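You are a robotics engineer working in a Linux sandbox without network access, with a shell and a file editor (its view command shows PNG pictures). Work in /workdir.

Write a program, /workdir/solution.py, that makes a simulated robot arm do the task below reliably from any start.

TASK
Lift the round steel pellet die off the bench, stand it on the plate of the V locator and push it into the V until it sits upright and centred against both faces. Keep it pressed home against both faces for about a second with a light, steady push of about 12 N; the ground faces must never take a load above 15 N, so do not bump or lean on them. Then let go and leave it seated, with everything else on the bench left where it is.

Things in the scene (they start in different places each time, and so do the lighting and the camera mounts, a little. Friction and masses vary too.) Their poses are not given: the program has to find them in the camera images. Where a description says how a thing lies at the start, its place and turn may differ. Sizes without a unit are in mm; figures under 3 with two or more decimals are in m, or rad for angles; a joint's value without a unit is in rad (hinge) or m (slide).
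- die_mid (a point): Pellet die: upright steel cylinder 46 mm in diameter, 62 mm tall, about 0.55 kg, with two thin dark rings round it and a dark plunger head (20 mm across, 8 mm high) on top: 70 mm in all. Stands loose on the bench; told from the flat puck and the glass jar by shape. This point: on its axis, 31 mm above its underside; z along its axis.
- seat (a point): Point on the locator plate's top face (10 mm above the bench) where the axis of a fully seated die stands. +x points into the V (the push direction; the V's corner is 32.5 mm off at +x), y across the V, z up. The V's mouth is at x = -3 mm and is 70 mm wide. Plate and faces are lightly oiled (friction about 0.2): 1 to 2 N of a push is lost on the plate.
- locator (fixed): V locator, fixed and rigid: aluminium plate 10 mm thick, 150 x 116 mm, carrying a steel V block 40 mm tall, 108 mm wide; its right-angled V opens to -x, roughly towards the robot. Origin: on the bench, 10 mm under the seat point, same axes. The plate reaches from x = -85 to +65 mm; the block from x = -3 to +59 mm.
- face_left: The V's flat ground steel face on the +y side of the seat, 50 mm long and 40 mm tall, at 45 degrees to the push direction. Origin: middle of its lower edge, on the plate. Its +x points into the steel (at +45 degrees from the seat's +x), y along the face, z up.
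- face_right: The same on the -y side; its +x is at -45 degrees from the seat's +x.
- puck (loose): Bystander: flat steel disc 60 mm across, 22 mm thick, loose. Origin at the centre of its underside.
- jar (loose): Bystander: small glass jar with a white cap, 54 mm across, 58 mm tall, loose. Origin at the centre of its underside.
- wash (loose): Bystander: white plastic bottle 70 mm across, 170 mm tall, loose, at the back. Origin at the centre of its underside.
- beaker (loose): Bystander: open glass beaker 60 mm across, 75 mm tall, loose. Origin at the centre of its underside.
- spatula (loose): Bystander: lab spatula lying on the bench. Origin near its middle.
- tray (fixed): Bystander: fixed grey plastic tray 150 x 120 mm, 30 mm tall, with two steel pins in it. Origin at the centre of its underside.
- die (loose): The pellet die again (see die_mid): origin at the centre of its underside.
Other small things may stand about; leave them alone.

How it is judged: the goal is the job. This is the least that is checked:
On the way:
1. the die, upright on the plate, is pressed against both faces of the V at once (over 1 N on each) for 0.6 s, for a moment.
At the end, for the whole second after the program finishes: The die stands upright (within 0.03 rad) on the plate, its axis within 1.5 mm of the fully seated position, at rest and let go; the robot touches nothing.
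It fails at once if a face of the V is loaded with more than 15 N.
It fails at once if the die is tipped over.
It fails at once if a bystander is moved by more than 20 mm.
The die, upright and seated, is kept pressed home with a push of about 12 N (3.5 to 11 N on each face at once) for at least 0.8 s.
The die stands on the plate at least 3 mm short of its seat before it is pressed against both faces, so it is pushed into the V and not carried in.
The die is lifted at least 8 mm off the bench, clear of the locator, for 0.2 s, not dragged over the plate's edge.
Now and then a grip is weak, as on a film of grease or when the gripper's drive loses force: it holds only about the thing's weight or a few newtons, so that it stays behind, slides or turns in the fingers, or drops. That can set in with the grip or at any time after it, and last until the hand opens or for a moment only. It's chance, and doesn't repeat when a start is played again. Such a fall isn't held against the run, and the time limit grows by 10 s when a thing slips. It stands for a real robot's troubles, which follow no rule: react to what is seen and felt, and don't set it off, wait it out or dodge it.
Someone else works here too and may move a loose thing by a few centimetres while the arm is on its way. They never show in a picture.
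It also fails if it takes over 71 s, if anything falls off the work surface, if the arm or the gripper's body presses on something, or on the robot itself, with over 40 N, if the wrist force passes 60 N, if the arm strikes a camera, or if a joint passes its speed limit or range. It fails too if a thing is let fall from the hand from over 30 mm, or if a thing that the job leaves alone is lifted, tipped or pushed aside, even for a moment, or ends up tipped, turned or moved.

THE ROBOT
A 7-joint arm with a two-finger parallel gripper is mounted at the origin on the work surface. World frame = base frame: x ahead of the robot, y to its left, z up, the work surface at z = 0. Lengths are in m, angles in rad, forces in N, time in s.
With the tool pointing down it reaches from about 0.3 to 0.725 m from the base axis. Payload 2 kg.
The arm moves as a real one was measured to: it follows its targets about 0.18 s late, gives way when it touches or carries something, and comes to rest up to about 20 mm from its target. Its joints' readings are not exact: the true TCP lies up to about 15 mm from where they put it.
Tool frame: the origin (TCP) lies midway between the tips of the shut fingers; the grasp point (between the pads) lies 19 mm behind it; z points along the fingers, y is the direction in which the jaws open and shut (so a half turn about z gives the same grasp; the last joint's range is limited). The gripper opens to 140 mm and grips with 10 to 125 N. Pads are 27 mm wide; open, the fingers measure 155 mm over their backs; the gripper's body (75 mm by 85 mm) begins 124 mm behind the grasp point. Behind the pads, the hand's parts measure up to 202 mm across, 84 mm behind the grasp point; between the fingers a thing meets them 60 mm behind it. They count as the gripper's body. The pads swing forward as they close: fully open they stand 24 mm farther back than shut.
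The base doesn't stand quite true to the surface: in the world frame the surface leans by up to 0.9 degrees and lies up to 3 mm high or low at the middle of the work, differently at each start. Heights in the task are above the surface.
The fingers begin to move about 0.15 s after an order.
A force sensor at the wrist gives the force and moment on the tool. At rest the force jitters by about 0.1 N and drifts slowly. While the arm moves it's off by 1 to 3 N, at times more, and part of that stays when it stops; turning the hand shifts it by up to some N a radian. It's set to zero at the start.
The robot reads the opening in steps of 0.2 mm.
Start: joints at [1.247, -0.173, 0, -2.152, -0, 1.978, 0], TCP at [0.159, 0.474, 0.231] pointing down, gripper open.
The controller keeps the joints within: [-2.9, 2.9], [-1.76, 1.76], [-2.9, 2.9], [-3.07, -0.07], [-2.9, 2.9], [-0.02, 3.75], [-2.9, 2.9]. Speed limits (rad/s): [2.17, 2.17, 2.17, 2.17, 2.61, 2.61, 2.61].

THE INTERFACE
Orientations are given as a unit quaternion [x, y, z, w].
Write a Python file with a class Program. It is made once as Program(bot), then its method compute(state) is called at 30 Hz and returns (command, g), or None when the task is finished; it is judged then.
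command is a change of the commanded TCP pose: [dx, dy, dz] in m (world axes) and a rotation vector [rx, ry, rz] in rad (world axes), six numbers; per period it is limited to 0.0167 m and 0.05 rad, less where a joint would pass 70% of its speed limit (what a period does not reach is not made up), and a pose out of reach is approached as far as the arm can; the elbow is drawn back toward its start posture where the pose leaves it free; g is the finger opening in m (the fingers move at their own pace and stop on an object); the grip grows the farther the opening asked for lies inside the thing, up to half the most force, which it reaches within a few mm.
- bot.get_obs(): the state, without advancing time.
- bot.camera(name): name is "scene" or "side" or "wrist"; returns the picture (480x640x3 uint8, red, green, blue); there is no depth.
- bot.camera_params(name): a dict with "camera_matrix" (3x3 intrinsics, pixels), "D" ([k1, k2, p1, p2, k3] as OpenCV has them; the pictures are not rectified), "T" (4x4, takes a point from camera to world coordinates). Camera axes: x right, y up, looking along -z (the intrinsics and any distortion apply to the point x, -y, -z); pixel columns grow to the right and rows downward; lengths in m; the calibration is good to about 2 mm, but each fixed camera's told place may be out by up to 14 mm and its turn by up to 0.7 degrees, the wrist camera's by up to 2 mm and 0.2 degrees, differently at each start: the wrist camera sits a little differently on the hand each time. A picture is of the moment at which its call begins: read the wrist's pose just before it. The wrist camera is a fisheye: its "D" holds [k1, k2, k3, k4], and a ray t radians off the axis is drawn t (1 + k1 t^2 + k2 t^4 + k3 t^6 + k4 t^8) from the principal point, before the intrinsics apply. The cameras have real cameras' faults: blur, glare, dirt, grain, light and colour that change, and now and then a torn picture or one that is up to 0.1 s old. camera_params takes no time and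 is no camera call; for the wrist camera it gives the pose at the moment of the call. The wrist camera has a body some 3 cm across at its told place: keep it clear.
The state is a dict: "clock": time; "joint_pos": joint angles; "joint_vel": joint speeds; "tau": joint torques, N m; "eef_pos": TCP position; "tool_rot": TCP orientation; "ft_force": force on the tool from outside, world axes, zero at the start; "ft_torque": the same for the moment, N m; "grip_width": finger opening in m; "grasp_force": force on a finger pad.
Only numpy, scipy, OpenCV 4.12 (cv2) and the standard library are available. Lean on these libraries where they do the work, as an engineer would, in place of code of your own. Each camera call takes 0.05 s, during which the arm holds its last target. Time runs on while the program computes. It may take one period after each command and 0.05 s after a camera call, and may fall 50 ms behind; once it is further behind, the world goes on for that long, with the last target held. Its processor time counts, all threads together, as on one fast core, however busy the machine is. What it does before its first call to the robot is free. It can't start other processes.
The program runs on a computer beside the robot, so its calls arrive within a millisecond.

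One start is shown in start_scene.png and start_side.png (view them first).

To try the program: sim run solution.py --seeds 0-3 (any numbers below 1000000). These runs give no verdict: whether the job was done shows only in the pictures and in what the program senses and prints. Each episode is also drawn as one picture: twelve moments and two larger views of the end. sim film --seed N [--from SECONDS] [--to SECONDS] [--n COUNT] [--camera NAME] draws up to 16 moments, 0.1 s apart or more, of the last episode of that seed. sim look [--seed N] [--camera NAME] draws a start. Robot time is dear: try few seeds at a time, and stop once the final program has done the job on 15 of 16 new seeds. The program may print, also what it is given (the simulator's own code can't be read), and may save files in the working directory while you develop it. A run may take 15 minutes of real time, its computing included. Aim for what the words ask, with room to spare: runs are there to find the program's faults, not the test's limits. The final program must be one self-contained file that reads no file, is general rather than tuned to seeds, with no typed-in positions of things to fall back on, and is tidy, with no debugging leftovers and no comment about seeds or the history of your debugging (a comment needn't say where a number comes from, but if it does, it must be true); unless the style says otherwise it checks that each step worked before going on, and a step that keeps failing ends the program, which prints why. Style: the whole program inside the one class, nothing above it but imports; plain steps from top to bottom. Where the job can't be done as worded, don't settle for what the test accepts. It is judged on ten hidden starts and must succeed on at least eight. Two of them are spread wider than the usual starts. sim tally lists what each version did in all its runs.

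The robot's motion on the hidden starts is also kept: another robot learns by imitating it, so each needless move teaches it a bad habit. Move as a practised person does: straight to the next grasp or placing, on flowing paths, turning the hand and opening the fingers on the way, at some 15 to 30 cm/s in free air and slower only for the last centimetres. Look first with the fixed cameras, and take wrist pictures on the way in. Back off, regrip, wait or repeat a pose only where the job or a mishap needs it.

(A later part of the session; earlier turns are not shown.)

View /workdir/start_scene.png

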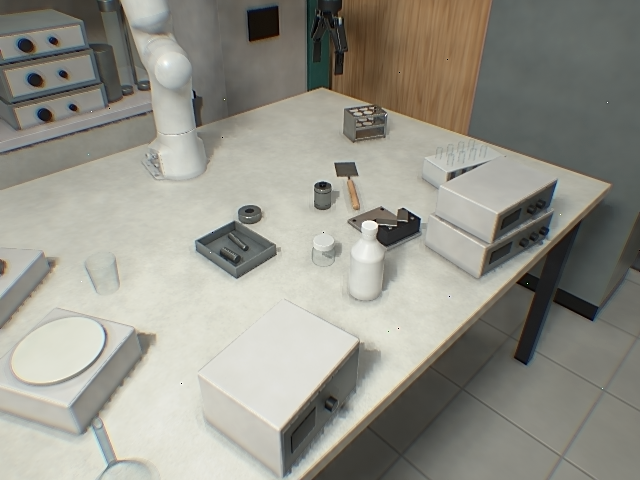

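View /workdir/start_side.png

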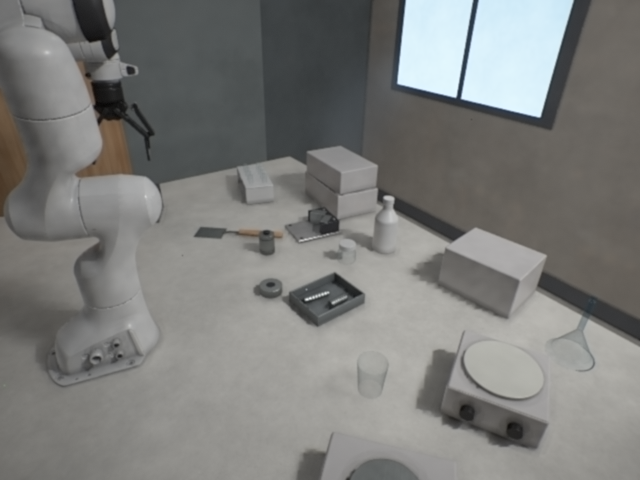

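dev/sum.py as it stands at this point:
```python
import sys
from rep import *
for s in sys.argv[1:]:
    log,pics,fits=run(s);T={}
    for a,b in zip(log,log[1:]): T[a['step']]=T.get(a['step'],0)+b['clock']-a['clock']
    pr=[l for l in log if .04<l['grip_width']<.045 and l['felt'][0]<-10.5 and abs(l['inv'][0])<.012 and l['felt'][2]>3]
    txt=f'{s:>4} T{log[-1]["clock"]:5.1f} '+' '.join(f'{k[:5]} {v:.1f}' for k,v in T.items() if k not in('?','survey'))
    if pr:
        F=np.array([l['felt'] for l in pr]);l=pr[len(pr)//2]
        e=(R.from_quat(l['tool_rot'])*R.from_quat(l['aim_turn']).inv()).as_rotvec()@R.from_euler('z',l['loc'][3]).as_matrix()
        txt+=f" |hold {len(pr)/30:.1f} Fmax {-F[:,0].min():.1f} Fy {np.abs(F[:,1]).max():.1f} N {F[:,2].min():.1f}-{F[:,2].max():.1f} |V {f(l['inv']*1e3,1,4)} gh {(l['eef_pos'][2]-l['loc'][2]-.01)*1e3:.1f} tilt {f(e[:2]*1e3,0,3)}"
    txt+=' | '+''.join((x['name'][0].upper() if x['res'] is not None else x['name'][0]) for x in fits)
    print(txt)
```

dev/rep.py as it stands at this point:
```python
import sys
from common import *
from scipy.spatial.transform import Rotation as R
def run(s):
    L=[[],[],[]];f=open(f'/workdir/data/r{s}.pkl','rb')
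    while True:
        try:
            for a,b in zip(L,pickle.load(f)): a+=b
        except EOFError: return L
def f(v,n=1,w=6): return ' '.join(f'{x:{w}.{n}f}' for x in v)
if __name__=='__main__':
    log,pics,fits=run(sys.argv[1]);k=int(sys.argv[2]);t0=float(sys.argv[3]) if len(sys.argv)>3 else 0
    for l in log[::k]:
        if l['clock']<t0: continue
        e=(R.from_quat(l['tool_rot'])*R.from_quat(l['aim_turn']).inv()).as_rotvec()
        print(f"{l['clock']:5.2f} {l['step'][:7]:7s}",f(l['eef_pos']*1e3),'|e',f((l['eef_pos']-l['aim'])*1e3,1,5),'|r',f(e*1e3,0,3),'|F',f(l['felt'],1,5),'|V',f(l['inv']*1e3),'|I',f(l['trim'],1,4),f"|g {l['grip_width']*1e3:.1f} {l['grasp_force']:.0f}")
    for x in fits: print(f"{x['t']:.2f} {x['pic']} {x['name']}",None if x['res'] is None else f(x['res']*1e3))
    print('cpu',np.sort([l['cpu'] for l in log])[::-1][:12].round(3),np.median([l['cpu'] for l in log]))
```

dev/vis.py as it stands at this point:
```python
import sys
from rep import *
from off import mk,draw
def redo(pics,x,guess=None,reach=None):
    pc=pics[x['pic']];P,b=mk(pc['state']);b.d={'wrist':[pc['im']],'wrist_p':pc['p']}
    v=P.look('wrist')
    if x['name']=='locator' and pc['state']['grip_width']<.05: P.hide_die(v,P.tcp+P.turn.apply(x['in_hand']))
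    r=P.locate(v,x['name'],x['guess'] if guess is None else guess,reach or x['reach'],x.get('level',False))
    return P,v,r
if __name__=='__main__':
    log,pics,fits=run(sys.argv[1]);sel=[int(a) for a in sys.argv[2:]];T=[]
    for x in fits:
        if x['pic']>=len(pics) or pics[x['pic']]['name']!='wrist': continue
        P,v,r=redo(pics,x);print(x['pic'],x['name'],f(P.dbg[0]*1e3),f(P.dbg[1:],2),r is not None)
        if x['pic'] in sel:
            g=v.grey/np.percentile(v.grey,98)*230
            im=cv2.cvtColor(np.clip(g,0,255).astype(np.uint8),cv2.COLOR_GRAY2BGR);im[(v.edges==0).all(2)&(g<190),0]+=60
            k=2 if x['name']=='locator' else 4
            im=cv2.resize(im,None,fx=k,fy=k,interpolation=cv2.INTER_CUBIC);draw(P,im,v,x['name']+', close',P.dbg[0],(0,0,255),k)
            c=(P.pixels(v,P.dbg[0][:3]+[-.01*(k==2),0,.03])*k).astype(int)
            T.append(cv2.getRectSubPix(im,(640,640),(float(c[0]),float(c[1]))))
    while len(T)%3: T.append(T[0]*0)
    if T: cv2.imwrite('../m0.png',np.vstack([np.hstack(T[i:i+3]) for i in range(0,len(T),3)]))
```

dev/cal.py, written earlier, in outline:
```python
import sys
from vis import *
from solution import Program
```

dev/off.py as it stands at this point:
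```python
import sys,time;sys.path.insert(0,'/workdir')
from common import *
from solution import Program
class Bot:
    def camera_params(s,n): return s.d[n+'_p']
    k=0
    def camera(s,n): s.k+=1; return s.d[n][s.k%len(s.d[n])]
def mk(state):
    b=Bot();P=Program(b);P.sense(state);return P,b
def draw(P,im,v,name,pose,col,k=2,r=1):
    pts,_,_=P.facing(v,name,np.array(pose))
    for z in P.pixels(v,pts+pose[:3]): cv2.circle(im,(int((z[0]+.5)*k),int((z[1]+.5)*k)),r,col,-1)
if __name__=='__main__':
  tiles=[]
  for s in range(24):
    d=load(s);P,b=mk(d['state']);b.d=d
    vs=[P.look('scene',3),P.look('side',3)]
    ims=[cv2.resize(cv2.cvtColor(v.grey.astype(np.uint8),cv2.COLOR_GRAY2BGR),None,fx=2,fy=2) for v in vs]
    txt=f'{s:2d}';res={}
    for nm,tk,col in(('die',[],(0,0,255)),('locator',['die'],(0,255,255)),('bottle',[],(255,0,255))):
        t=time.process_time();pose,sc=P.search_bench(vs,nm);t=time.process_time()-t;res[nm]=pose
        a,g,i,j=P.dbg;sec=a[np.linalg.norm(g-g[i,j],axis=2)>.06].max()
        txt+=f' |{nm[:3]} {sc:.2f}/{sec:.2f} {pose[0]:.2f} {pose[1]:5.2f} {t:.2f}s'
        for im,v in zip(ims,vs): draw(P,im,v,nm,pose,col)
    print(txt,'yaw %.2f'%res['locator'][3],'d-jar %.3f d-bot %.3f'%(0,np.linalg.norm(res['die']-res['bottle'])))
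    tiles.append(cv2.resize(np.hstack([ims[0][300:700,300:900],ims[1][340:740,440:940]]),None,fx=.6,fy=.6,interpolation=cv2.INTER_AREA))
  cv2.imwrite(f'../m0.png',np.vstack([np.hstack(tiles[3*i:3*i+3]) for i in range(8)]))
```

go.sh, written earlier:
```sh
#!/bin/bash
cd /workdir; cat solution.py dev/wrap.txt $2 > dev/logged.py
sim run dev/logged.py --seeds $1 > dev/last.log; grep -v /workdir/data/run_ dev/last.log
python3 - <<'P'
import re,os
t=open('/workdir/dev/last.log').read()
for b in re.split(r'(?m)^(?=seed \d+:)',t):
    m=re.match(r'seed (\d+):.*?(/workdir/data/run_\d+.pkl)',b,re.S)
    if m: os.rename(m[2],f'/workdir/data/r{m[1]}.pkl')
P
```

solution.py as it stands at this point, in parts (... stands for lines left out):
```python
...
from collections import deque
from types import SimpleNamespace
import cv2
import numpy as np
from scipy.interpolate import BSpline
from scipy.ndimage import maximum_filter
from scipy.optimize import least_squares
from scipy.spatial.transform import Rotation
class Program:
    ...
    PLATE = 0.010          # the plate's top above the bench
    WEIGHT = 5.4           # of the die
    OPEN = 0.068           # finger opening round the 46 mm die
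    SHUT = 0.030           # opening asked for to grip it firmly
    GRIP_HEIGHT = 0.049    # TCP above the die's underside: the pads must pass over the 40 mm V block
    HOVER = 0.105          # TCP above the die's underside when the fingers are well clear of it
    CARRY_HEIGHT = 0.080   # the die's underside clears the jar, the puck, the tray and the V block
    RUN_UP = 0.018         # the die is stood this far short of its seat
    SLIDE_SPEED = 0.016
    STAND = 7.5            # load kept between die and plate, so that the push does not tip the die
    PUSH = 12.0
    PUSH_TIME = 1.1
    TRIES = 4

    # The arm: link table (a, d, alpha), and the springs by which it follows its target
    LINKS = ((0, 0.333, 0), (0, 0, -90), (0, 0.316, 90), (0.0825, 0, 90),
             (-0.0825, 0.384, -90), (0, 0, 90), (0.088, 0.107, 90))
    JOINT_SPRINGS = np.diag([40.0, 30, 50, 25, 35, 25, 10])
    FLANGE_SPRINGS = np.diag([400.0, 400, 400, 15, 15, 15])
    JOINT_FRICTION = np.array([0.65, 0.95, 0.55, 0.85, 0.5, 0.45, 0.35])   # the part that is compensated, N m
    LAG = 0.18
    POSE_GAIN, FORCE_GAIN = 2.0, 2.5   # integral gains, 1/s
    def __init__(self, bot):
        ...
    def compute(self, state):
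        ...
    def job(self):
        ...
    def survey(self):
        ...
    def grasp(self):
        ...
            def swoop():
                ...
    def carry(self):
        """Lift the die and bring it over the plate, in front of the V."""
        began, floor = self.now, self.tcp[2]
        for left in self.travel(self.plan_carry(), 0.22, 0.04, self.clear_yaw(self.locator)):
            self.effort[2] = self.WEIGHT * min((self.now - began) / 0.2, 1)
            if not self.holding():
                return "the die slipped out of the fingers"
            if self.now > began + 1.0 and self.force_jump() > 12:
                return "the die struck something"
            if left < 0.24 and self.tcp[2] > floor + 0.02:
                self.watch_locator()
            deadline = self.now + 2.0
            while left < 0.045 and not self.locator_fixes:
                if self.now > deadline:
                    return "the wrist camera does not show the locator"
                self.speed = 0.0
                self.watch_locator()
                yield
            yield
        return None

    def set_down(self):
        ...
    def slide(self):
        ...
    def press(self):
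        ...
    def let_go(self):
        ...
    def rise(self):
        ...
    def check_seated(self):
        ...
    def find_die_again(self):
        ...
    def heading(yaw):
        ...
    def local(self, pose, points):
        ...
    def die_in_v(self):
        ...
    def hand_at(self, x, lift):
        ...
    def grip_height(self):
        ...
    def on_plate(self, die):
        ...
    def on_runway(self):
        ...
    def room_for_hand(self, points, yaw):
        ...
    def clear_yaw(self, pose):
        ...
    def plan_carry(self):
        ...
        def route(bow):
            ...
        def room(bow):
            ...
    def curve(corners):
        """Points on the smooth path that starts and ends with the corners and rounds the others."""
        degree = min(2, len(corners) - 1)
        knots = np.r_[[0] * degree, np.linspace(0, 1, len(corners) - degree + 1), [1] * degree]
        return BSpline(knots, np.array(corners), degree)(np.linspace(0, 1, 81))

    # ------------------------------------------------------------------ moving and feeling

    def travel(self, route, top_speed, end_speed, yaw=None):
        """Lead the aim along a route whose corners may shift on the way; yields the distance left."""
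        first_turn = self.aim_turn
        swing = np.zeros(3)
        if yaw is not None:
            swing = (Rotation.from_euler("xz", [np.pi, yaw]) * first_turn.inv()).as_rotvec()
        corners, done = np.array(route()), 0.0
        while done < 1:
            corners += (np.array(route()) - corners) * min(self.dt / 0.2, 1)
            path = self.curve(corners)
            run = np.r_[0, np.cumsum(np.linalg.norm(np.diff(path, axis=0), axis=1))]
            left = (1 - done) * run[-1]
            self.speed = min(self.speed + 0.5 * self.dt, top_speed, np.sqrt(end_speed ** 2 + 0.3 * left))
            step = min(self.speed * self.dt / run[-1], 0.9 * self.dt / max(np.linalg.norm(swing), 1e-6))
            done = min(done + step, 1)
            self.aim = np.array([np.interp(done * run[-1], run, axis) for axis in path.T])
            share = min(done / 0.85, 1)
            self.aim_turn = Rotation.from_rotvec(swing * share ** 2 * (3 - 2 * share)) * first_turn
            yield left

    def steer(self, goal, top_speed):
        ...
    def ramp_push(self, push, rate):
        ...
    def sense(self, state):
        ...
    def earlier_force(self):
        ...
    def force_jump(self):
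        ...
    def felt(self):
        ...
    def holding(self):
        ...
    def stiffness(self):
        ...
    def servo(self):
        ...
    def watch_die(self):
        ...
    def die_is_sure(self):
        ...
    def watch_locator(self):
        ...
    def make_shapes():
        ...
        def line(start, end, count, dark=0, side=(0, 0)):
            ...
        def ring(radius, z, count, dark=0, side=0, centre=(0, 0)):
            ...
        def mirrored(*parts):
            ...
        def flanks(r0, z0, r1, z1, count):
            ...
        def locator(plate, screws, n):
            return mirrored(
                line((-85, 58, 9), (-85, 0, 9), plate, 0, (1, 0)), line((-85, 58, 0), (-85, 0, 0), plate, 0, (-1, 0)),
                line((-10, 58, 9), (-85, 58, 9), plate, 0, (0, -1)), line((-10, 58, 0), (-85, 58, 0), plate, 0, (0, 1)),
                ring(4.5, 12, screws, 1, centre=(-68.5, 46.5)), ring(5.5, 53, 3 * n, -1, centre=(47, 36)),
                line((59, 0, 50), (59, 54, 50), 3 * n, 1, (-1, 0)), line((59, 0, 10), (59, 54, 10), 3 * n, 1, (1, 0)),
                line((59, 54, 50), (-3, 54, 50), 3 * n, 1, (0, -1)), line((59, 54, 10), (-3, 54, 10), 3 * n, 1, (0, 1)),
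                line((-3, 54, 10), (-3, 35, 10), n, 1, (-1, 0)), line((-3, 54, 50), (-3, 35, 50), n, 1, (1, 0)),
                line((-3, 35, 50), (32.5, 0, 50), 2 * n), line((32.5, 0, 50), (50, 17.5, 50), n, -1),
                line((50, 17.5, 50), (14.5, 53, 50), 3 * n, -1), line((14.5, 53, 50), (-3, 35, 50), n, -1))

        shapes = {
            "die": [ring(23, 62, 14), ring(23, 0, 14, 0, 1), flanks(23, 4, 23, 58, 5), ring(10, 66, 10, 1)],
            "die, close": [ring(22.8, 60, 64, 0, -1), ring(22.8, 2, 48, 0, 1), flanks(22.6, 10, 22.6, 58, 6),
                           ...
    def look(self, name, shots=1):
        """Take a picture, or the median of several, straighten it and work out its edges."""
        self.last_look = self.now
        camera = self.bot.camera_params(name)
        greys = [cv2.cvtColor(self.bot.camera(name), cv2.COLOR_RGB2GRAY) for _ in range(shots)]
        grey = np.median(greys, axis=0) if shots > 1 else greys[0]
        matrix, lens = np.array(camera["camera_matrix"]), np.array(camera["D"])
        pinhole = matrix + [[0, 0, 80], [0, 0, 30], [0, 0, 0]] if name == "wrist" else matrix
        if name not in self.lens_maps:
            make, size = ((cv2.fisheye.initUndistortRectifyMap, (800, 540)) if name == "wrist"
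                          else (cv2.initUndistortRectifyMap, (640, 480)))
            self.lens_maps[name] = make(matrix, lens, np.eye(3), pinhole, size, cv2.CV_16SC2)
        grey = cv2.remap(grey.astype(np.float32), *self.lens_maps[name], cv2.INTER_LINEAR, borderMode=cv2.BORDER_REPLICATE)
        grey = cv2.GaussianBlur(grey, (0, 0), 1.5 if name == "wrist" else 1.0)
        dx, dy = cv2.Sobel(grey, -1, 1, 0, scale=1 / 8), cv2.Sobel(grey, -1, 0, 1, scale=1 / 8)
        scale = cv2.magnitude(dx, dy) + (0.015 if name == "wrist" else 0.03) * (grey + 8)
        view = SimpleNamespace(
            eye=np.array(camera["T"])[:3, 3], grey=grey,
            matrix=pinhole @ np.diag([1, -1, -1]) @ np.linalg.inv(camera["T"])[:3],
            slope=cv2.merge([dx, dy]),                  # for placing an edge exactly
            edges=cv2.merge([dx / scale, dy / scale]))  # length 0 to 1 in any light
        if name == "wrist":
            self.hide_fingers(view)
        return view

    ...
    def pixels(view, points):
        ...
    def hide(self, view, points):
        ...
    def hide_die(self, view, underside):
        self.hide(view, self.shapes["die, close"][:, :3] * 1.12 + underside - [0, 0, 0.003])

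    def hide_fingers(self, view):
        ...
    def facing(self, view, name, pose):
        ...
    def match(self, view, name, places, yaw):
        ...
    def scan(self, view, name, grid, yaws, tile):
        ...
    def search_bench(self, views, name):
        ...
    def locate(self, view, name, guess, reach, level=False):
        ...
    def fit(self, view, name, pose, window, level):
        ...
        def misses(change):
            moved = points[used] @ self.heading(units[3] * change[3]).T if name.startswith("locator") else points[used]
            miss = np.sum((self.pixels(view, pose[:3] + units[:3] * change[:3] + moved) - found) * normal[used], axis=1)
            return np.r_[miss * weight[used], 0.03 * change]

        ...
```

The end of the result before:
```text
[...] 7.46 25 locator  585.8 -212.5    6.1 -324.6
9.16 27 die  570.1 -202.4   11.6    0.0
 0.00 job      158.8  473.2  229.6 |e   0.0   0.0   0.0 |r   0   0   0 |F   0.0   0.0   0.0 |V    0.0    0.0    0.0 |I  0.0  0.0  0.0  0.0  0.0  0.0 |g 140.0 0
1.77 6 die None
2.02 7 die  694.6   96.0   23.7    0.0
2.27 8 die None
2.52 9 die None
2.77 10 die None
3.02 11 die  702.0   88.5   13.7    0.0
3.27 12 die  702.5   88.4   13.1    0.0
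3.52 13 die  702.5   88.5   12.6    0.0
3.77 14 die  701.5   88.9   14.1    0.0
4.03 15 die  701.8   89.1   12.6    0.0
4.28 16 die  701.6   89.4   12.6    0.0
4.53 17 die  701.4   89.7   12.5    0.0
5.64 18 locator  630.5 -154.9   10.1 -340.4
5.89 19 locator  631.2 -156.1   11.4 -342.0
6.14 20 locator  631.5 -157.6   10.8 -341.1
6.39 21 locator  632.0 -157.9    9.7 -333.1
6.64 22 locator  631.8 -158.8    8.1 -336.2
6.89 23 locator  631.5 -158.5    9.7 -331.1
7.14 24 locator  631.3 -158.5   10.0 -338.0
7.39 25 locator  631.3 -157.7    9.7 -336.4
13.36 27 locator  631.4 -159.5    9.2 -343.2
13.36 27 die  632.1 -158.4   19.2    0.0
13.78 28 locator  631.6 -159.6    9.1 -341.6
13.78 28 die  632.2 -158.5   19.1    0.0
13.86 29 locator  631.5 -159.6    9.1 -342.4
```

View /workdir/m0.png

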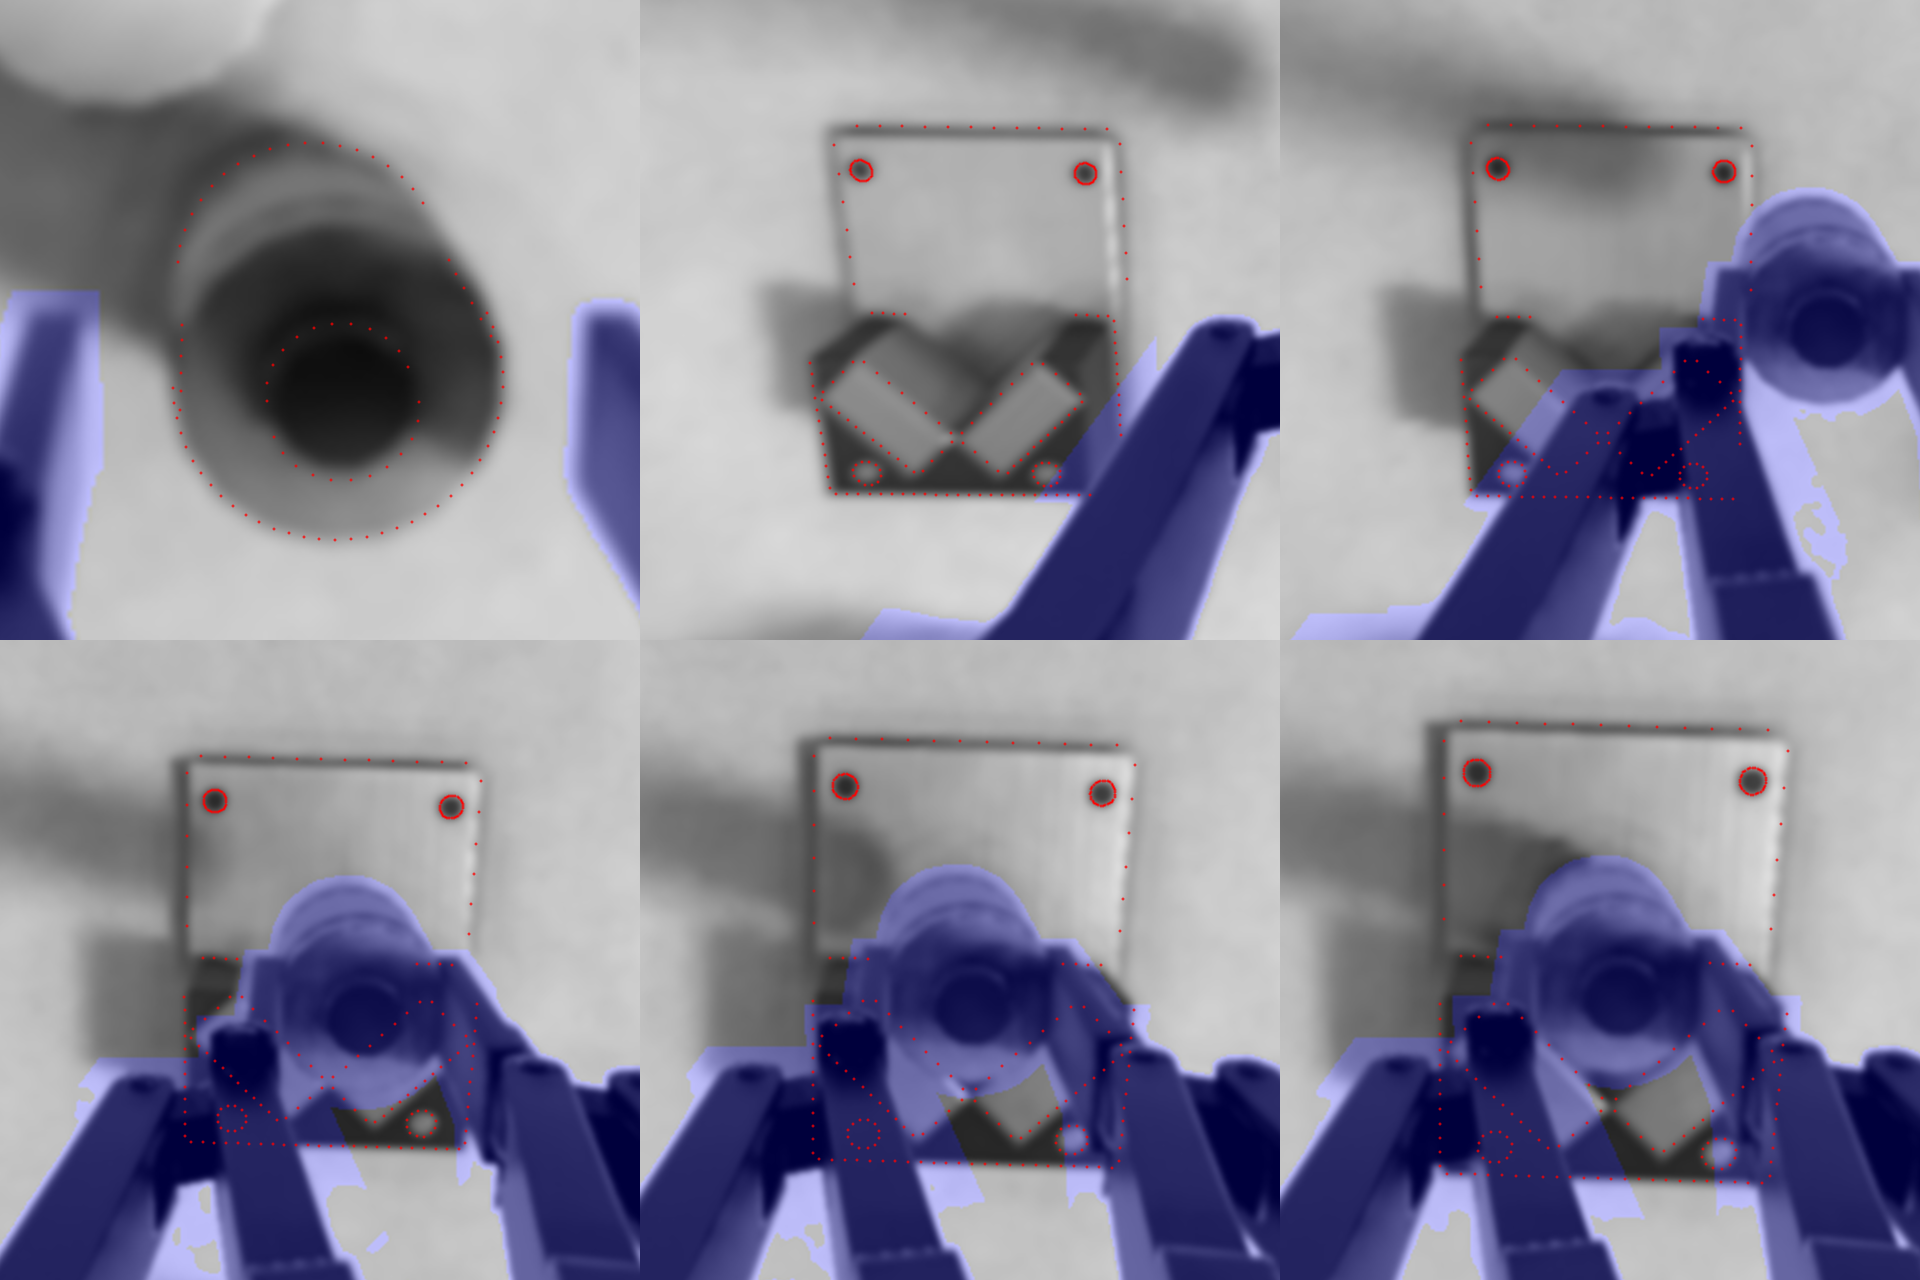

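```bash
cd /workdir; python3 - <<'E'
s=open('solution.py').read()
a='Rotation.from_euler("xz", [np.pi, yaw])'
assert a in s
s=s.replace(a,'Rotation.from_euler("xyz", [np.pi, -lean, yaw])').replace('end_speed, yaw=None):','end_speed, yaw=None, lean=0.0):').replace('0.22, 0.04, self.clear_yaw(self.locator))','0.22, 0.04, self.clear_yaw(self.locator), self.LEAN)')
s=s.replace('    SLIDE_SPEED =','    LEAN = 0.006           # the die is set down leaning back this much, as the push pitches it forward\n    SLIDE_SPEED =')
open('solution.py','w').write(s)
E
cd dev; sed -i "s/gh {(l/w {l['grip_width']*1e3:.1f} gh {(l/" sum.py; ./go.sh 6-11 | grep -v drawn; python3 sum.py 0 1 2 3 4 6 7 8 9 10 11
```

```text
seed 6: ran (15.39 s, 0.29 s of it while the program computed)
  peaks (forces smoothed over 0.04 s; joint_speed as a share of its limit): {'wrist_N': 12.3, 'joint_speed': 0.26}
  printed:
    seat [ 0.46340798  1.08634176 10.        ]
    Done: the die is seated.
seed 7: ran (20.82 s, 0.16 s of it while the program computed)
  peaks (forces smoothed over 0.04 s; joint_speed as a share of its limit): {'wrist_N': 12.45, 'joint_speed': 0.23}
  printed:
    Try 1: no firm grip on the die
    Try 2: no firm grip on the die
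    Try 3: no firm grip on the die
    seat [-1.51735008 -1.54366445 10.        ]
    Done: the die is seated.
seed 8: ran (15.79 s, 0.24 s of it while the program computed)
  peaks (forces smoothed over 0.04 s; joint_speed as a share of its limit): {'wrist_N': 13.16, 'joint_speed': 0.26}; upsets: ['die was moved 16 mm at 2.5 s']
  printed:
    seat [ 0.54322897  1.66719693 10.        ]
    Done: the die is seated.
seed 9: ran (14.9 s, 0.15 s of it while the program computed)
  peaks (forces smoothed over 0.04 s; joint_speed as a share of its limit): {'wrist_N': 12.01, 'joint_speed': 0.25}; upsets: ['die was moved 22 mm at 2.6 s']
  printed:
    seat [-0.17067004 -0.18849596 10.        ]
    Done: the die is seated.
seed 10: ran (14.97 s, 0.25 s of it while the program computed)
  peaks (forces smoothed over 0.04 s; joint_speed as a share of its limit): {'wrist_N': 13.34, 'joint_speed': 0.37}
  printed:
    seat [ 0.09112612  0.67230379 10.        ]
    Done: the die is seated.
seed 11: ran (15.4 s, 0.12 s of it while the program computed)
  peaks (forces smoothed over 0.04 s; joint_speed as a share of its limit): {'wrist_N': 11.91, 'joint_speed': 0.21}
  printed:
    seat [ 0.3673999   1.24838952 10.        ]
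    Done: the die is seated.
6 run
   0 T 16.6 job 13.9 touch 2.7 |hold 1.5 Fmax 12.3 Fy 0.4 N 7.0-7.8 |V  3.0  0.2  7.4 w 42.7 gh 41.2 tilt  -3   4 | dddDDDDDDDdLlLLLDLDDD
   1 T 17.2 job 14.1 touch 3.1 |hold 1.5 Fmax 12.9 Fy 0.8 N 6.0-8.3 |V  3.7  3.6  6.3 w 42.4 gh 40.3 tilt   2   8 | DDDDDDDDDDDLLLLLDLDDD
   2 T 20.7 job 13.4 nudge 7.3 |hold 1.5 Fmax 13.1 Fy 0.6 N 6.3-9.4 |V  2.1  0.2  8.1 w 41.9 gh 46.2 tilt   1  11 | DDDDddDDDDDDlLlLLLLDLDLDLDLD
   3 T 23.2 job 15.8 nudge 7.4 |hold 1.5 Fmax 12.4 Fy 0.8 N 6.7-7.8 |V  2.8  1.4 11.8 w 41.2 gh 52.0 tilt  10  10 | DDddDDDDDDDDLLLLLLLLDLDLDLDLDLD
   4 T 20.8 job 13.4 nudge 7.4 |hold 1.4 Fmax 13.0 Fy 0.7 N 7.7-9.5 |V -0.4  1.4 14.5 w 41.3 gh 52.8 tilt   5   9 | dDdddDDDDDDDLLLLLLLLLDLDLDLDLD
   6 T 14.0 grasp 5.0 carry 1.9 set_d 0.7 slide 1.5 press 3.2 let_g 0.3 rise 0.9 |hold 1.5 Fmax 12.2 Fy 0.7 N 6.2-7.6 |V  0.6  1.2 15.3 w 40.8 gh 54.3 tilt   1  11 | dDDdddDDDDDDLLLLLLLLD
   7 T 19.5 grasp 8.8 let_g 1.1 find_ 1.2 carry 2.4 set_d 0.5 slide 1.2 press 2.8 rise 0.9 |hold 1.4 Fmax 12.3 Fy 0.7 N 7.4-8.7 |V -3.6  0.8 17.7 w 40.5 gh 56.4 tilt  -5   2 | dDdddDDDdDdDdDDDDDDDLLLLLLLLD
   8 T 14.4 grasp 4.0 carry 3.2 set_d 0.9 slide 1.7 press 3.0 let_g 0.3 rise 0.9 |hold 1.4 Fmax 12.6 Fy 0.8 N 7.7-9.0 |V  3.2  1.5  9.0 w 41.7 gh 47.4 tilt   5  10 | DDDDDDDDDDDDLLLLLLLLLD
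   9 T 13.6 grasp 4.2 carry 2.4 set_d 1.1 slide 1.4 press 2.8 let_g 0.3 rise 0.9 |hold 1.4 Fmax 12.1 Fy 0.3 N 8.0-8.7 |V  2.3  0.0  9.2 w 41.7 gh 47.0 tilt  -5   5 | DDDDDDDDDDDDLLLLLLLLLD
  10 T 13.6 grasp 4.5 carry 2.3 set_d 1.0 slide 1.5 press 2.6 let_g 0.3 rise 0.9 |hold 1.4 Fmax 12.8 Fy 0.3 N 8.0-9.2 |V  2.3  2.2  9.8 w 41.9 gh 47.7 tilt  -1   4 | dDDddDDDDDDDDllllLLLLLLD
  11 T 14.1 grasp 4.1 carry 2.9 set_d 1.0 slide 1.6 press 2.8 let_g 0.3 rise 0.9 |hold 1.3 Fmax 11.9 Fy 0.6 N 8.4-8.7 |V  2.5  0.9 10.1 w 41.7 gh 47.9 tilt   5   6 | DDDDDDDDDDDDLLLLLLLLLD
```

```bash
cd /workdir/dev; python3 rep.py 7 1000 | head -24; python3 - <<'E'
from vis import *
from cal import truth
T=[]
for s in (3,4,6,7,2,8):
    z,pre,post,pics=truth(s)
    for x in (pre[0],pre[2]):
        P,v,r=redo(pics,x);pose=P.dbg[0];k=5
        c=P.pixels(v,pose[:3]+[0,0,.04]);raw=cv2.remap(pics[x['pic']]['im'],*P.lens_maps['wrist'],cv2.INTER_CUBIC)[...,::-1].astype(np.float32)
        im=cv2.resize(np.clip(255*(raw/np.percentile(v.grey,97))**.8*.95,0,255).astype(np.uint8),None,fx=k,fy=k,interpolation=cv2.INTER_CUBIC)
        draw(P,im,v,'die, close',pose,(0,0,255),k)
        im=cv2.getRectSubPix(im,(480,560),(float(c[0]*k),float(c[1]*k)));cv2.putText(im,f'{s} err {(pose[2]-z)*1e3:.1f}',(5,20),0,.7,(255,0,0),2);T.append(im)
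cv2.imwrite('../m0.png',np.vstack([np.hstack(T[i:i+4]) for i in range(0,12,4)]))
E
```

View /workdir/m0.png

```text
 0.00 survey   158.8  473.2  229.6 |e   0.0   0.0   0.0 |r   0   0   0 |F   0.0   0.0   0.0 |V    0.0    0.0    0.0 |I  0.0  0.0  0.0  0.0  0.0  0.0 |g 140.0 0
1.76 6 die None
2.01 7 die  601.2   -0.5   16.4    0.0
2.26 8 die None
2.51 9 die None
2.76 10 die None
3.01 11 die  596.4   -3.5   24.0    0.0
3.26 12 die  596.8   -3.8   24.3    0.0
3.51 13 die  596.8   -4.4   24.4    0.0
3.76 14 die None
4.01 15 die  597.2   -4.1   22.0    0.0
4.26 16 die None
4.51 17 die  597.6   -3.4   19.2    0.0
6.12 18 die None
7.08 19 die  597.6   -4.5   22.3    0.0
7.33 20 die  597.5   -4.5   22.8    0.0
7.58 21 die  597.8   -4.5   21.2    0.0
7.83 22 die  597.5   -4.1   20.8    0.0
8.07 23 die  598.5   -3.9   17.7    0.0
9.59 24 die  597.4   -5.7   19.0    0.0
10.97 25 die  598.2   -7.4   17.3    0.0
12.26 26 locator  554.6  269.8   11.6 -239.3
12.51 27 locator  555.2  271.5   11.0 -232.2
12.76 28 locator  554.9  272.4   12.2 -233.5
```

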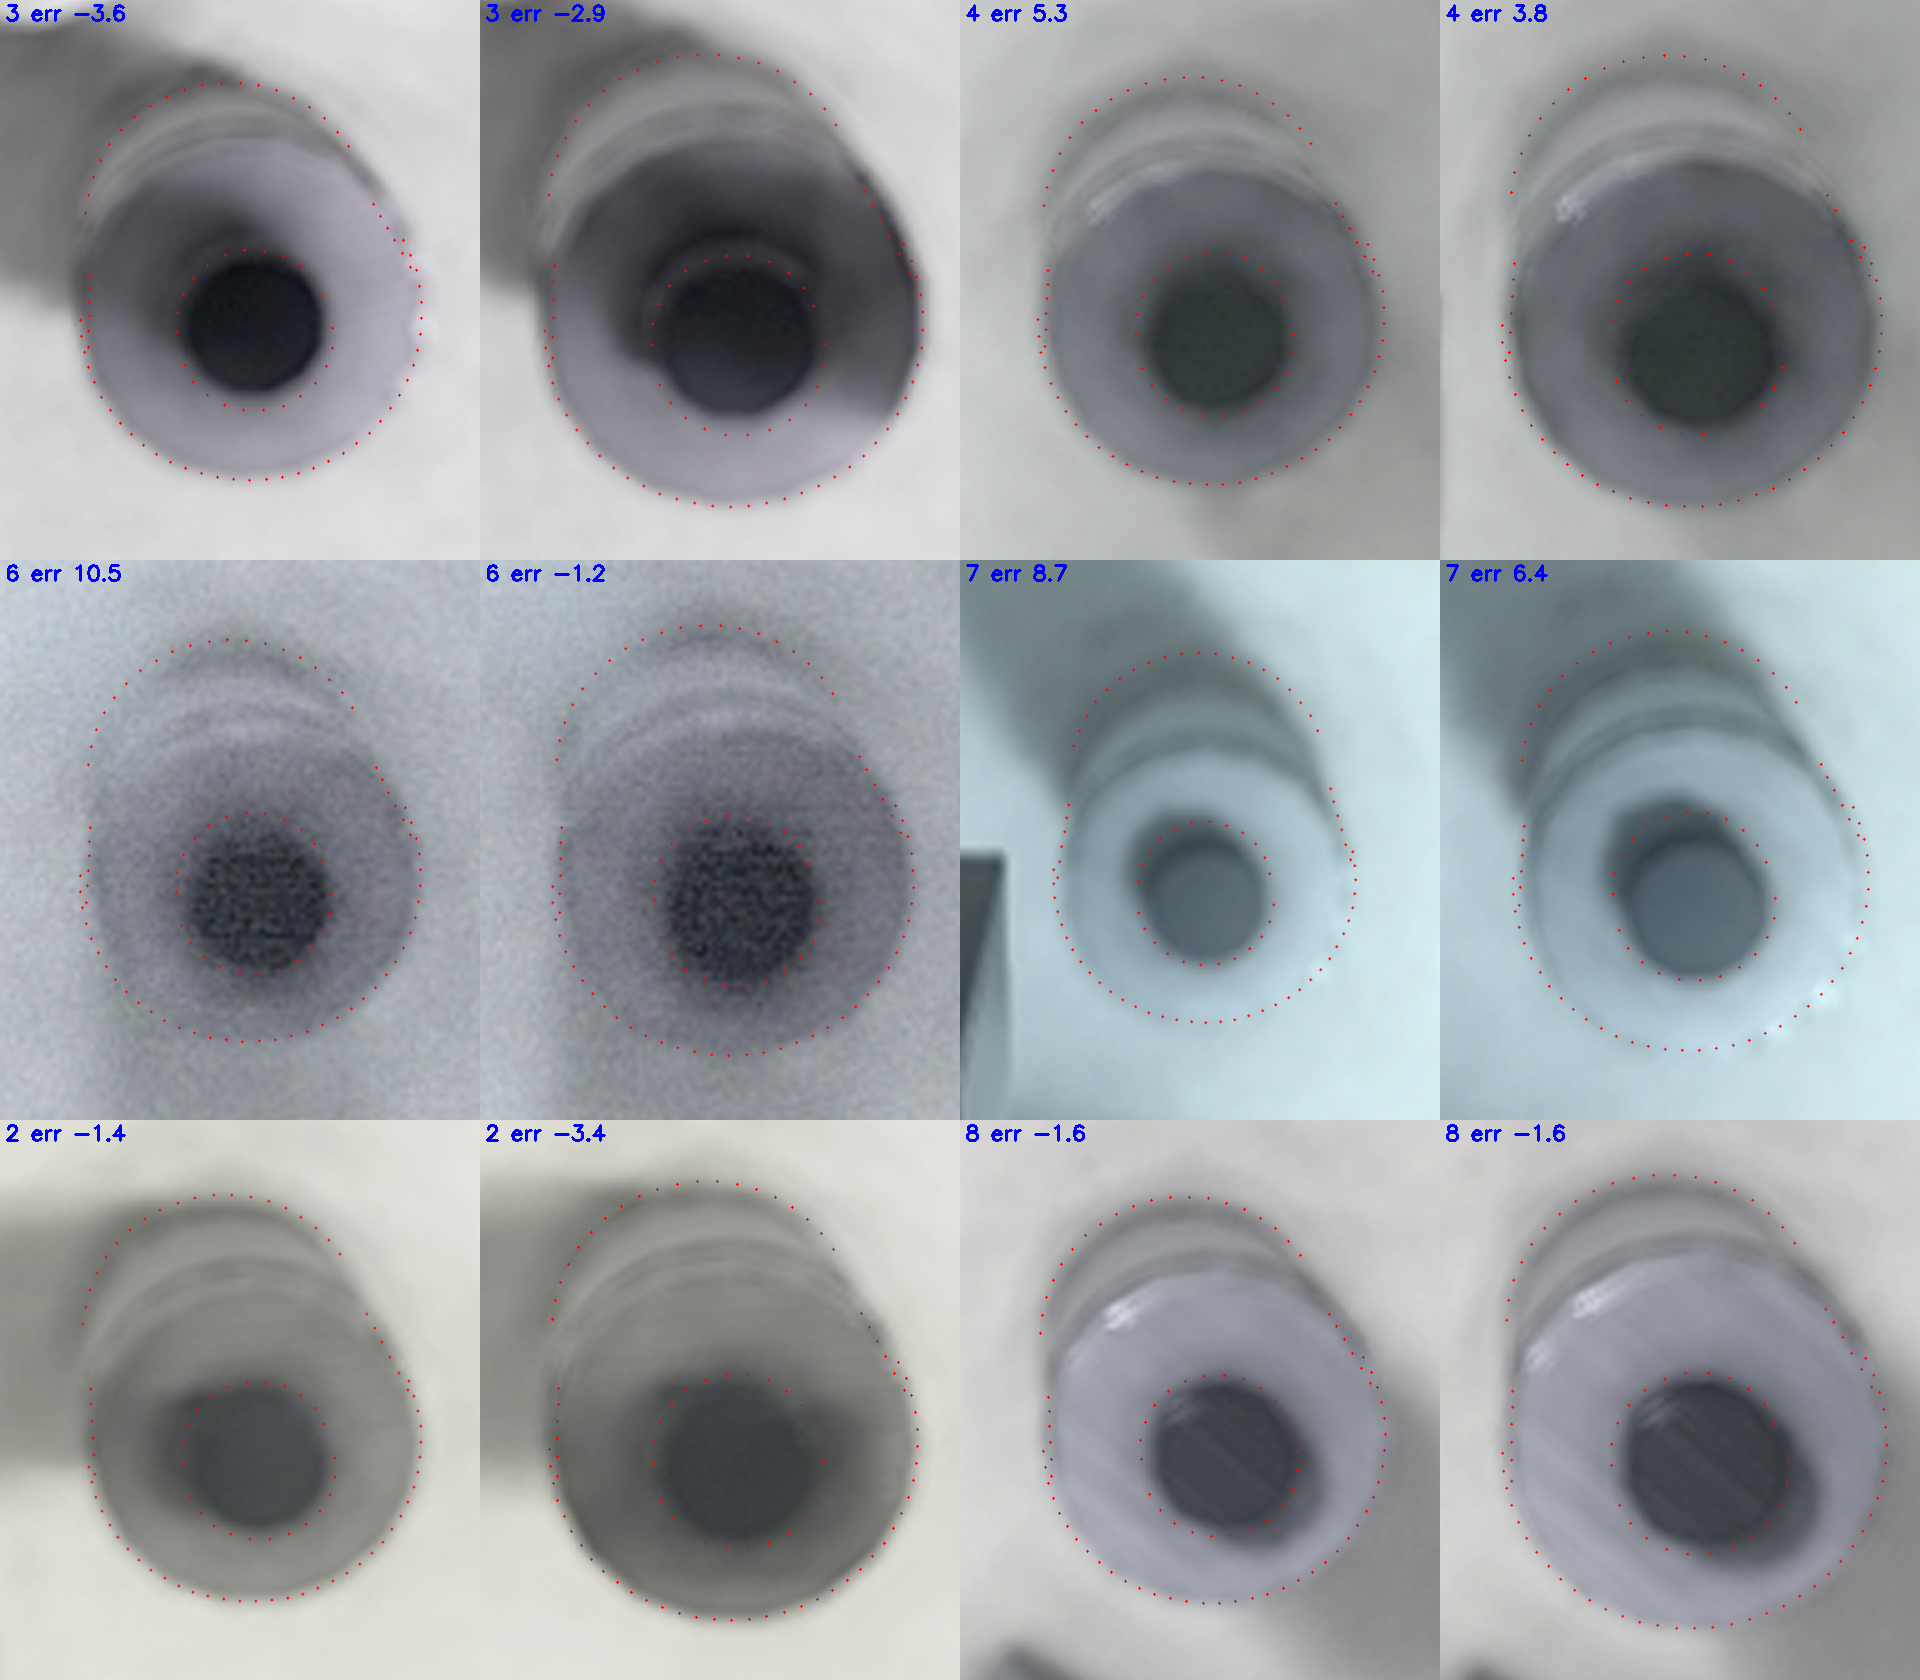

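```bash
cd /workdir/dev; cat > cal2.py <<'E'
from vis import *
from cal import truth
for s in sys.argv[1:]:
    z,pre,post,pics=truth(s);log,_,fits=run(s)
    tg=next(l['clock'] for l in log if .038<l['grip_width']<.045)
    if s=='7':
        g=[l for l in log if l['step']=='carry'][2];z=g['eef_pos'][2]-.0564
    L0=log[2]['loc'];LF=log[-1]['loc'];e=[];A=np.zeros((3,3));b=np.zeros(3);ds=[]
    for x in fits:
        if x['t']>tg or x['name']!='die': continue
        P,v,r=redo(pics,dict(x,name='locator'),L0,.045)
        e.append('   . ' if r is None else f'{(r[2]-z)*1e3:4.1f}'+('!' if np.linalg.norm((r-LF)[:2])>.015 else ' '))
        if x['res'] is not None:
            d=x['res'][:3]+[0,0,.062]-v.eye;d/=np.linalg.norm(d);M=np.eye(3)-np.outer(d,d);A+=M;b+=M@v.eye;ds.append(x['res'][2]-z)
    X=np.linalg.solve(A,b)
    print(f'{s:>3} z {z*1e3:4.1f} locfinal {(LF[2]-z)*1e3:4.1f} size {np.median(ds[-3:])*1e3:4.1f} tri {(X[2]-.062-z)*1e3:5.1f} dist {np.linalg.norm((LF-x["guess"])[:2]) if 0 else np.linalg.norm((LF-log[2]["die"])[:2]):.2f} coarse err {f((LF-L0)[[0,1,3]]*1e3,0,4)} | loc',' '.join(e))
E
python3 cal2.py 0 1 2 3 4 6 7 8 9 10 11
```

```text
  0 z  5.9 locfinal  0.7 size -5.8 tri  11.6 dist 0.36 coarse err   22   -8   63 | loc    .  17.2!    .     .  10.5   9.4   4.1   5.1   1.5     . 
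  1 z  8.1 locfinal  0.1 size -5.1 tri   1.7 dist 0.33 coarse err    6    3   -2 | loc    .     .   3.1   1.4  -2.3   0.2  -0.8     .     .     . 
  2 z  5.8 locfinal -0.2 size -3.0 tri -22.7 dist 0.20 coarse err    0  -14  -38 | loc    .     .   2.8!  5.5     .     .     .     .     .     .     .     . 
  3 z  1.7 locfinal  4.4 size -2.9 tri  44.4 dist 0.23 coarse err    0   -1  -24 | loc    .     .  14.7  11.4  10.1   8.7  10.1   8.5   8.0   7.4   7.4   7.5 
  4 z  8.8 locfinal  1.0 size  3.8 tri   5.8 dist 0.25 coarse err   18   -5  -36 | loc    .  10.6   7.0   4.6   3.5   3.1   3.4   4.0   4.3   3.9   3.2   0.8 
  6 z 11.6 locfinal -0.1 size  3.7 tri   2.4 dist 0.19 coarse err   -2  -14   44 | loc    .     .   7.3   4.3   3.4   2.8   1.8   3.0   2.5   2.4  -3.8   2.3 
  7 z 10.0 locfinal  4.1 size 12.0 tri   4.4 dist 0.26 coarse err   23  -23   69 | loc    .   9.1   4.7   4.7  -1.1  -1.4  -2.9  -4.8  -1.2  -1.9  -4.5     . 
  8 z  7.5 locfinal  1.9 size -2.1 tri  16.3 dist 0.43 coarse err   -5    6   76 | loc    .     .     .     .     .     .     .     .     .     .     .     . 
  9 z  8.1 locfinal -0.9 size -2.0 tri  -0.9 dist 0.29 coarse err   21   -1  -83 | loc  2.9     .     .   3.0     .     .  -4.9  -12.3     .     .     .     . 
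 10 z  7.8 locfinal -0.3 size -1.0 tri   1.8 dist 0.24 coarse err    8  -22   15 | loc    .     .  14.8     .     .     .     .     .     .     .     .     .     . 
 11 z  3.6 locfinal  1.7 size -0.9 tri   0.9 dist 0.38 coarse err    6    0  -25 | loc    .     .     .     .     .     .     .     .     .     .     .     .
```

```bash
cd /workdir/dev; cat > cal3.py <<'E'
from vis import *
from cal import truth
from solution import Program
import re,solution
src=open('../solution.py').read()
old=re.search(r'"die, close": (\[.*?\]),\n\s+"bottle"',src,re.S)[1]
D={}
for s in sys.argv[1:]:
    z,pre,post,pics=truth(s);log,_,fits=run(s)
    tg=next(l['clock'] for l in log if .038<l['grip_width']<.045)
    if s=='7':
        g=[l for l in log if l['step']=='carry'][2];z=g['eef_pos'][2]-.0564
    D[s]=(z,[x for x in fits if x['t']<tg and x['name']=='die' and x['res'] is not None and np.linalg.norm((pics[x['pic']]['state']['eef_pos']-x['res'][:3])[:2])<.03],pics)
rim='ring(22.8,60,64,0,-1)';rims='ring(22.8,60,64,1,-1)';bot='ring(22.8,2,48,0,1)';bots='ring(22.8,2,48,1,1)';fl='flanks(22.6,10,22.6,58,6)';pl='ring(9.3,69,24,1,-1),ring(9.3,64,24,1,1)'
rg='ring(23,47,32,1,1),ring(23,57,32,-1,1)';cr='ring(21.5,62,48,0,1)'
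V={'cur':old,'pl':f'[{rim},{bot},{fl},{pl}]','signed':f'[{rims},{bots},{fl},{pl}]','nobot':f'[{rims},{fl},{pl}]','ring':f'[{rims},{bots},{fl},{pl},{rg}]','ring nobot':f'[{rims},{fl},{pl},{rg}]','crease':f'[{rims},{bots},{fl},{pl},{cr}]','all':f'[{rims},{bots},{fl},{pl},{cr},{rg}]'}
import off
print(' '*34,' '.join(f'{s:>4}' for s in D))
for n,m in V.items():
  for tag,mod in(('',lambda t:t),('s1.1',lambda t:t.replace('1.5 if name','1.1 if name')),('w',lambda t:t.replace('miss * weight[used]','miss * 1.5 * weight[used] ** 3'))):
    ns={};exec(mod(src.replace(old,m)),ns);off.Program=ns['Program'];E=[];Q=[]
    for s,(z,pre,pics) in D.items():
        r=[redo(pics,x,x['res'],.006)[0].dbg for x in pre];E.append(np.median([a[0][2]-z for a in r])*1e3);Q.append(np.median([a[1] for a in r]))
    print(f'{n:11s}{tag:5s} {np.mean(E):4.1f} sd {np.std(E):.1f} q{min(Q):.2f}',f(E,1,4))
E
python3 cal3.py 0 1 2 3 4 6 7 8 9 10 11
python3 - <<'E'
from rep import *
for s in (2,3,4,6,7,8,9,10,11):
    log,_,_=run(s);i=[k for k,l in enumerate(log) if l['grasp_force']>20][0]
    print(s,' '.join(f"{l['grip_width']*1e3:.1f}/{l['grasp_force']:.0f}" for l in log[i-2:i+12]),'..',' '.join(f"{l['grip_width']*1e3:.1f}" for l in log[i+20:i+140:20]))
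E
```

```text
                                      0    1    2    3    4    6    7    8    9   10   11
cur               1.2 sd 4.9 q0.52 -1.0 -0.2 -2.9 -2.3  3.9  8.2 13.1 -1.6 -1.8 -1.1 -0.8
cur        s1.1   0.5 sd 4.6 q0.53 -1.5 -1.1 -3.4 -2.3  2.5  7.1 12.0 -2.4 -2.4 -1.9 -1.6
cur        w      1.3 sd 4.4 q0.54 -1.2  0.1 -3.1 -1.0  3.6  7.6 11.9 -1.2 -2.0  0.2 -0.3
pl                2.0 sd 5.4 q0.60 -0.7 -0.3 -2.3 -1.1  5.1  7.6 16.4 -1.8 -1.1 -1.3  1.9
pl         s1.1   1.2 sd 5.0 q0.57 -1.5 -0.9 -2.7 -1.1  3.3  5.7 14.7 -2.6 -1.0 -2.3  1.0
pl         w      2.0 sd 5.0 q0.62 -0.6  0.3 -2.4 -1.3  4.9  5.5 15.9 -1.5 -0.9 -0.0  2.2
signed            3.2 sd 4.8 q0.45  0.1  1.1 -1.9  0.4  5.2  7.8 16.2  3.0 -0.2  1.9  2.1
signed     s1.1   2.5 sd 4.5 q0.46 -0.4  0.2 -2.5 -0.1  3.2  5.8 14.7  4.8 -0.4  1.3  1.2
signed     w      2.5 sd 4.8 q0.49 -0.0  0.7 -2.1  0.3  4.8  5.5 16.1 -0.7 -0.3  1.3  2.0
nobot             5.8 sd 4.7 q0.53  6.8  7.4 -0.6  1.5  1.1  3.8 14.3 12.5  1.0 10.0  5.4
nobot      s1.1   5.1 sd 4.6 q0.53  6.3  6.0 -1.2  0.6  0.2  3.3 13.0 11.5  1.6 10.0  5.4
nobot      w      5.2 sd 4.7 q0.56  6.1  6.3 -0.9  1.4  0.7  3.2 14.8 11.5  0.7  8.5  5.4
ring              2.9 sd 4.4 q0.45  0.7  1.0 -0.7  0.2  3.9  5.2 15.8  2.3 -0.5  1.5  2.0
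ring       s1.1   2.6 sd 3.8 q0.47  0.7  0.4 -0.6  0.4  3.1  4.4 13.6  4.1 -0.5  1.5  1.3
ring       w      2.3 sd 4.4 q0.50  0.0  0.7 -1.2 -0.1  3.7  5.1 15.0 -0.5 -0.9  1.1  2.0
ring nobot        3.3 sd 2.8 q0.46  2.8  1.4  0.5  1.6  2.1  3.7 10.2  7.0  0.1  3.9  3.2
ring nobot s1.1   3.0 sd 2.2 q0.48  3.3  1.3  0.6  1.2  1.7  3.2  7.7  6.4  0.9  4.6  2.5
ring nobot w      3.3 sd 3.3 q0.49  2.6  1.3  0.2  2.3  1.4  3.6 10.7  7.3 -2.2  4.4  4.3
crease            5.2 sd 4.5 q0.42  0.7  0.9 -0.8  7.2  5.2  5.2 13.6 12.9  3.5  2.0  6.7
crease     s1.1   4.8 sd 4.6 q0.43  0.2  0.3 -1.3  7.6  3.4  4.4 12.7 12.8  3.4  1.7  7.2
crease     w      4.1 sd 3.8 q0.43  0.4  0.7 -1.5  6.7  5.2  3.8 12.5  8.3  3.1  1.2  4.4
all               3.5 sd 2.5 q0.41  1.3  1.0  0.3  6.0  4.5  4.4  9.6  4.3  2.8  1.9  2.8
all        s1.1   3.3 sd 2.6 q0.43  1.7  0.5  0.2  5.8  3.3  3.8  9.8  4.8  2.5  1.8  1.8
all        w      3.3 sd 2.8 q0.45  0.5  0.7 -0.8  6.4  4.6  4.2  9.5  4.2  2.2  1.2  3.6
2 58.1/0 49.8/0 42.6/51 41.9/64 41.9/66 41.9/65 41.9/65 41.9/64 41.9/64 41.9/64 41.9/64 41.9/64 41.9/64 41.9/64 .. 41.9 41.9 41.9 41.9 41.9 41.9
3 58.1/0 49.8/0 42.7/54 42.2/65 42.2/67 42.2/66 42.2/66 42.2/66 42.2/65 42.2/65 42.2/65 42.2/65 42.2/65 42.2/65 .. 42.2 42.2 42.2 42.2 42.2 68.0
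4 58.1/0 49.8/0 42.6/46 41.3/65 41.3/65 41.3/65 41.3/65 41.3/65 41.3/65 41.3/65 41.3/65 41.3/65 41.3/65 41.3/65 .. 41.3 41.3 41.3 41.3 41.3 41.3
6 58.1/0 49.8/0 42.4/41 40.8/63 40.8/63 40.8/63 40.8/63 40.8/63 40.8/63 40.8/63 40.8/63 40.8/63 40.8/63 40.8/63 .. 40.8 40.8 40.8 40.8 40.8 40.8
7 58.1/0 49.8/0 42.2/33 39.3/62 39.1/62 39.1/62 39.1/62 39.1/62 39.1/62 39.1/62 39.1/62 39.1/62 39.1/62 39.1/62 .. 39.1 42.4 40.5 40.5 40.5 40.5
8 58.1/0 49.8/0 42.6/49 41.7/64 41.7/65 41.7/65 41.7/64 41.7/64 41.7/64 41.7/64 41.7/64 41.7/64 41.7/64 41.7/64 .. 41.7 41.7 41.7 41.7 41.7 41.7
9 58.1/0 49.8/0 42.6/49 41.7/64 41.7/66 41.7/65 41.7/65 41.7/65 41.7/65 41.7/64 41.7/64 41.7/64 41.7/64 41.7/64 .. 41.7 41.7 41.7 41.7 41.7 41.7
10 58.1/0 49.8/0 42.6/50 41.9/64 41.9/66 41.9/65 41.9/65 41.9/65 41.9/64 41.9/64 41.9/64 41.9/64 41.9/64 41.9/64 .. 41.9 41.9 41.9 41.9 41.9 41.9
11 58.1/0 49.8/0 42.6/49 41.7/65 41.7/67 41.7/65 41.7/65 41.7/65 41.7/65 41.7/65 41.7/65 41.7/65 41.7/65 41.7/65 .. 41.7 41.7 41.7 41.7 41.7 41.7
```

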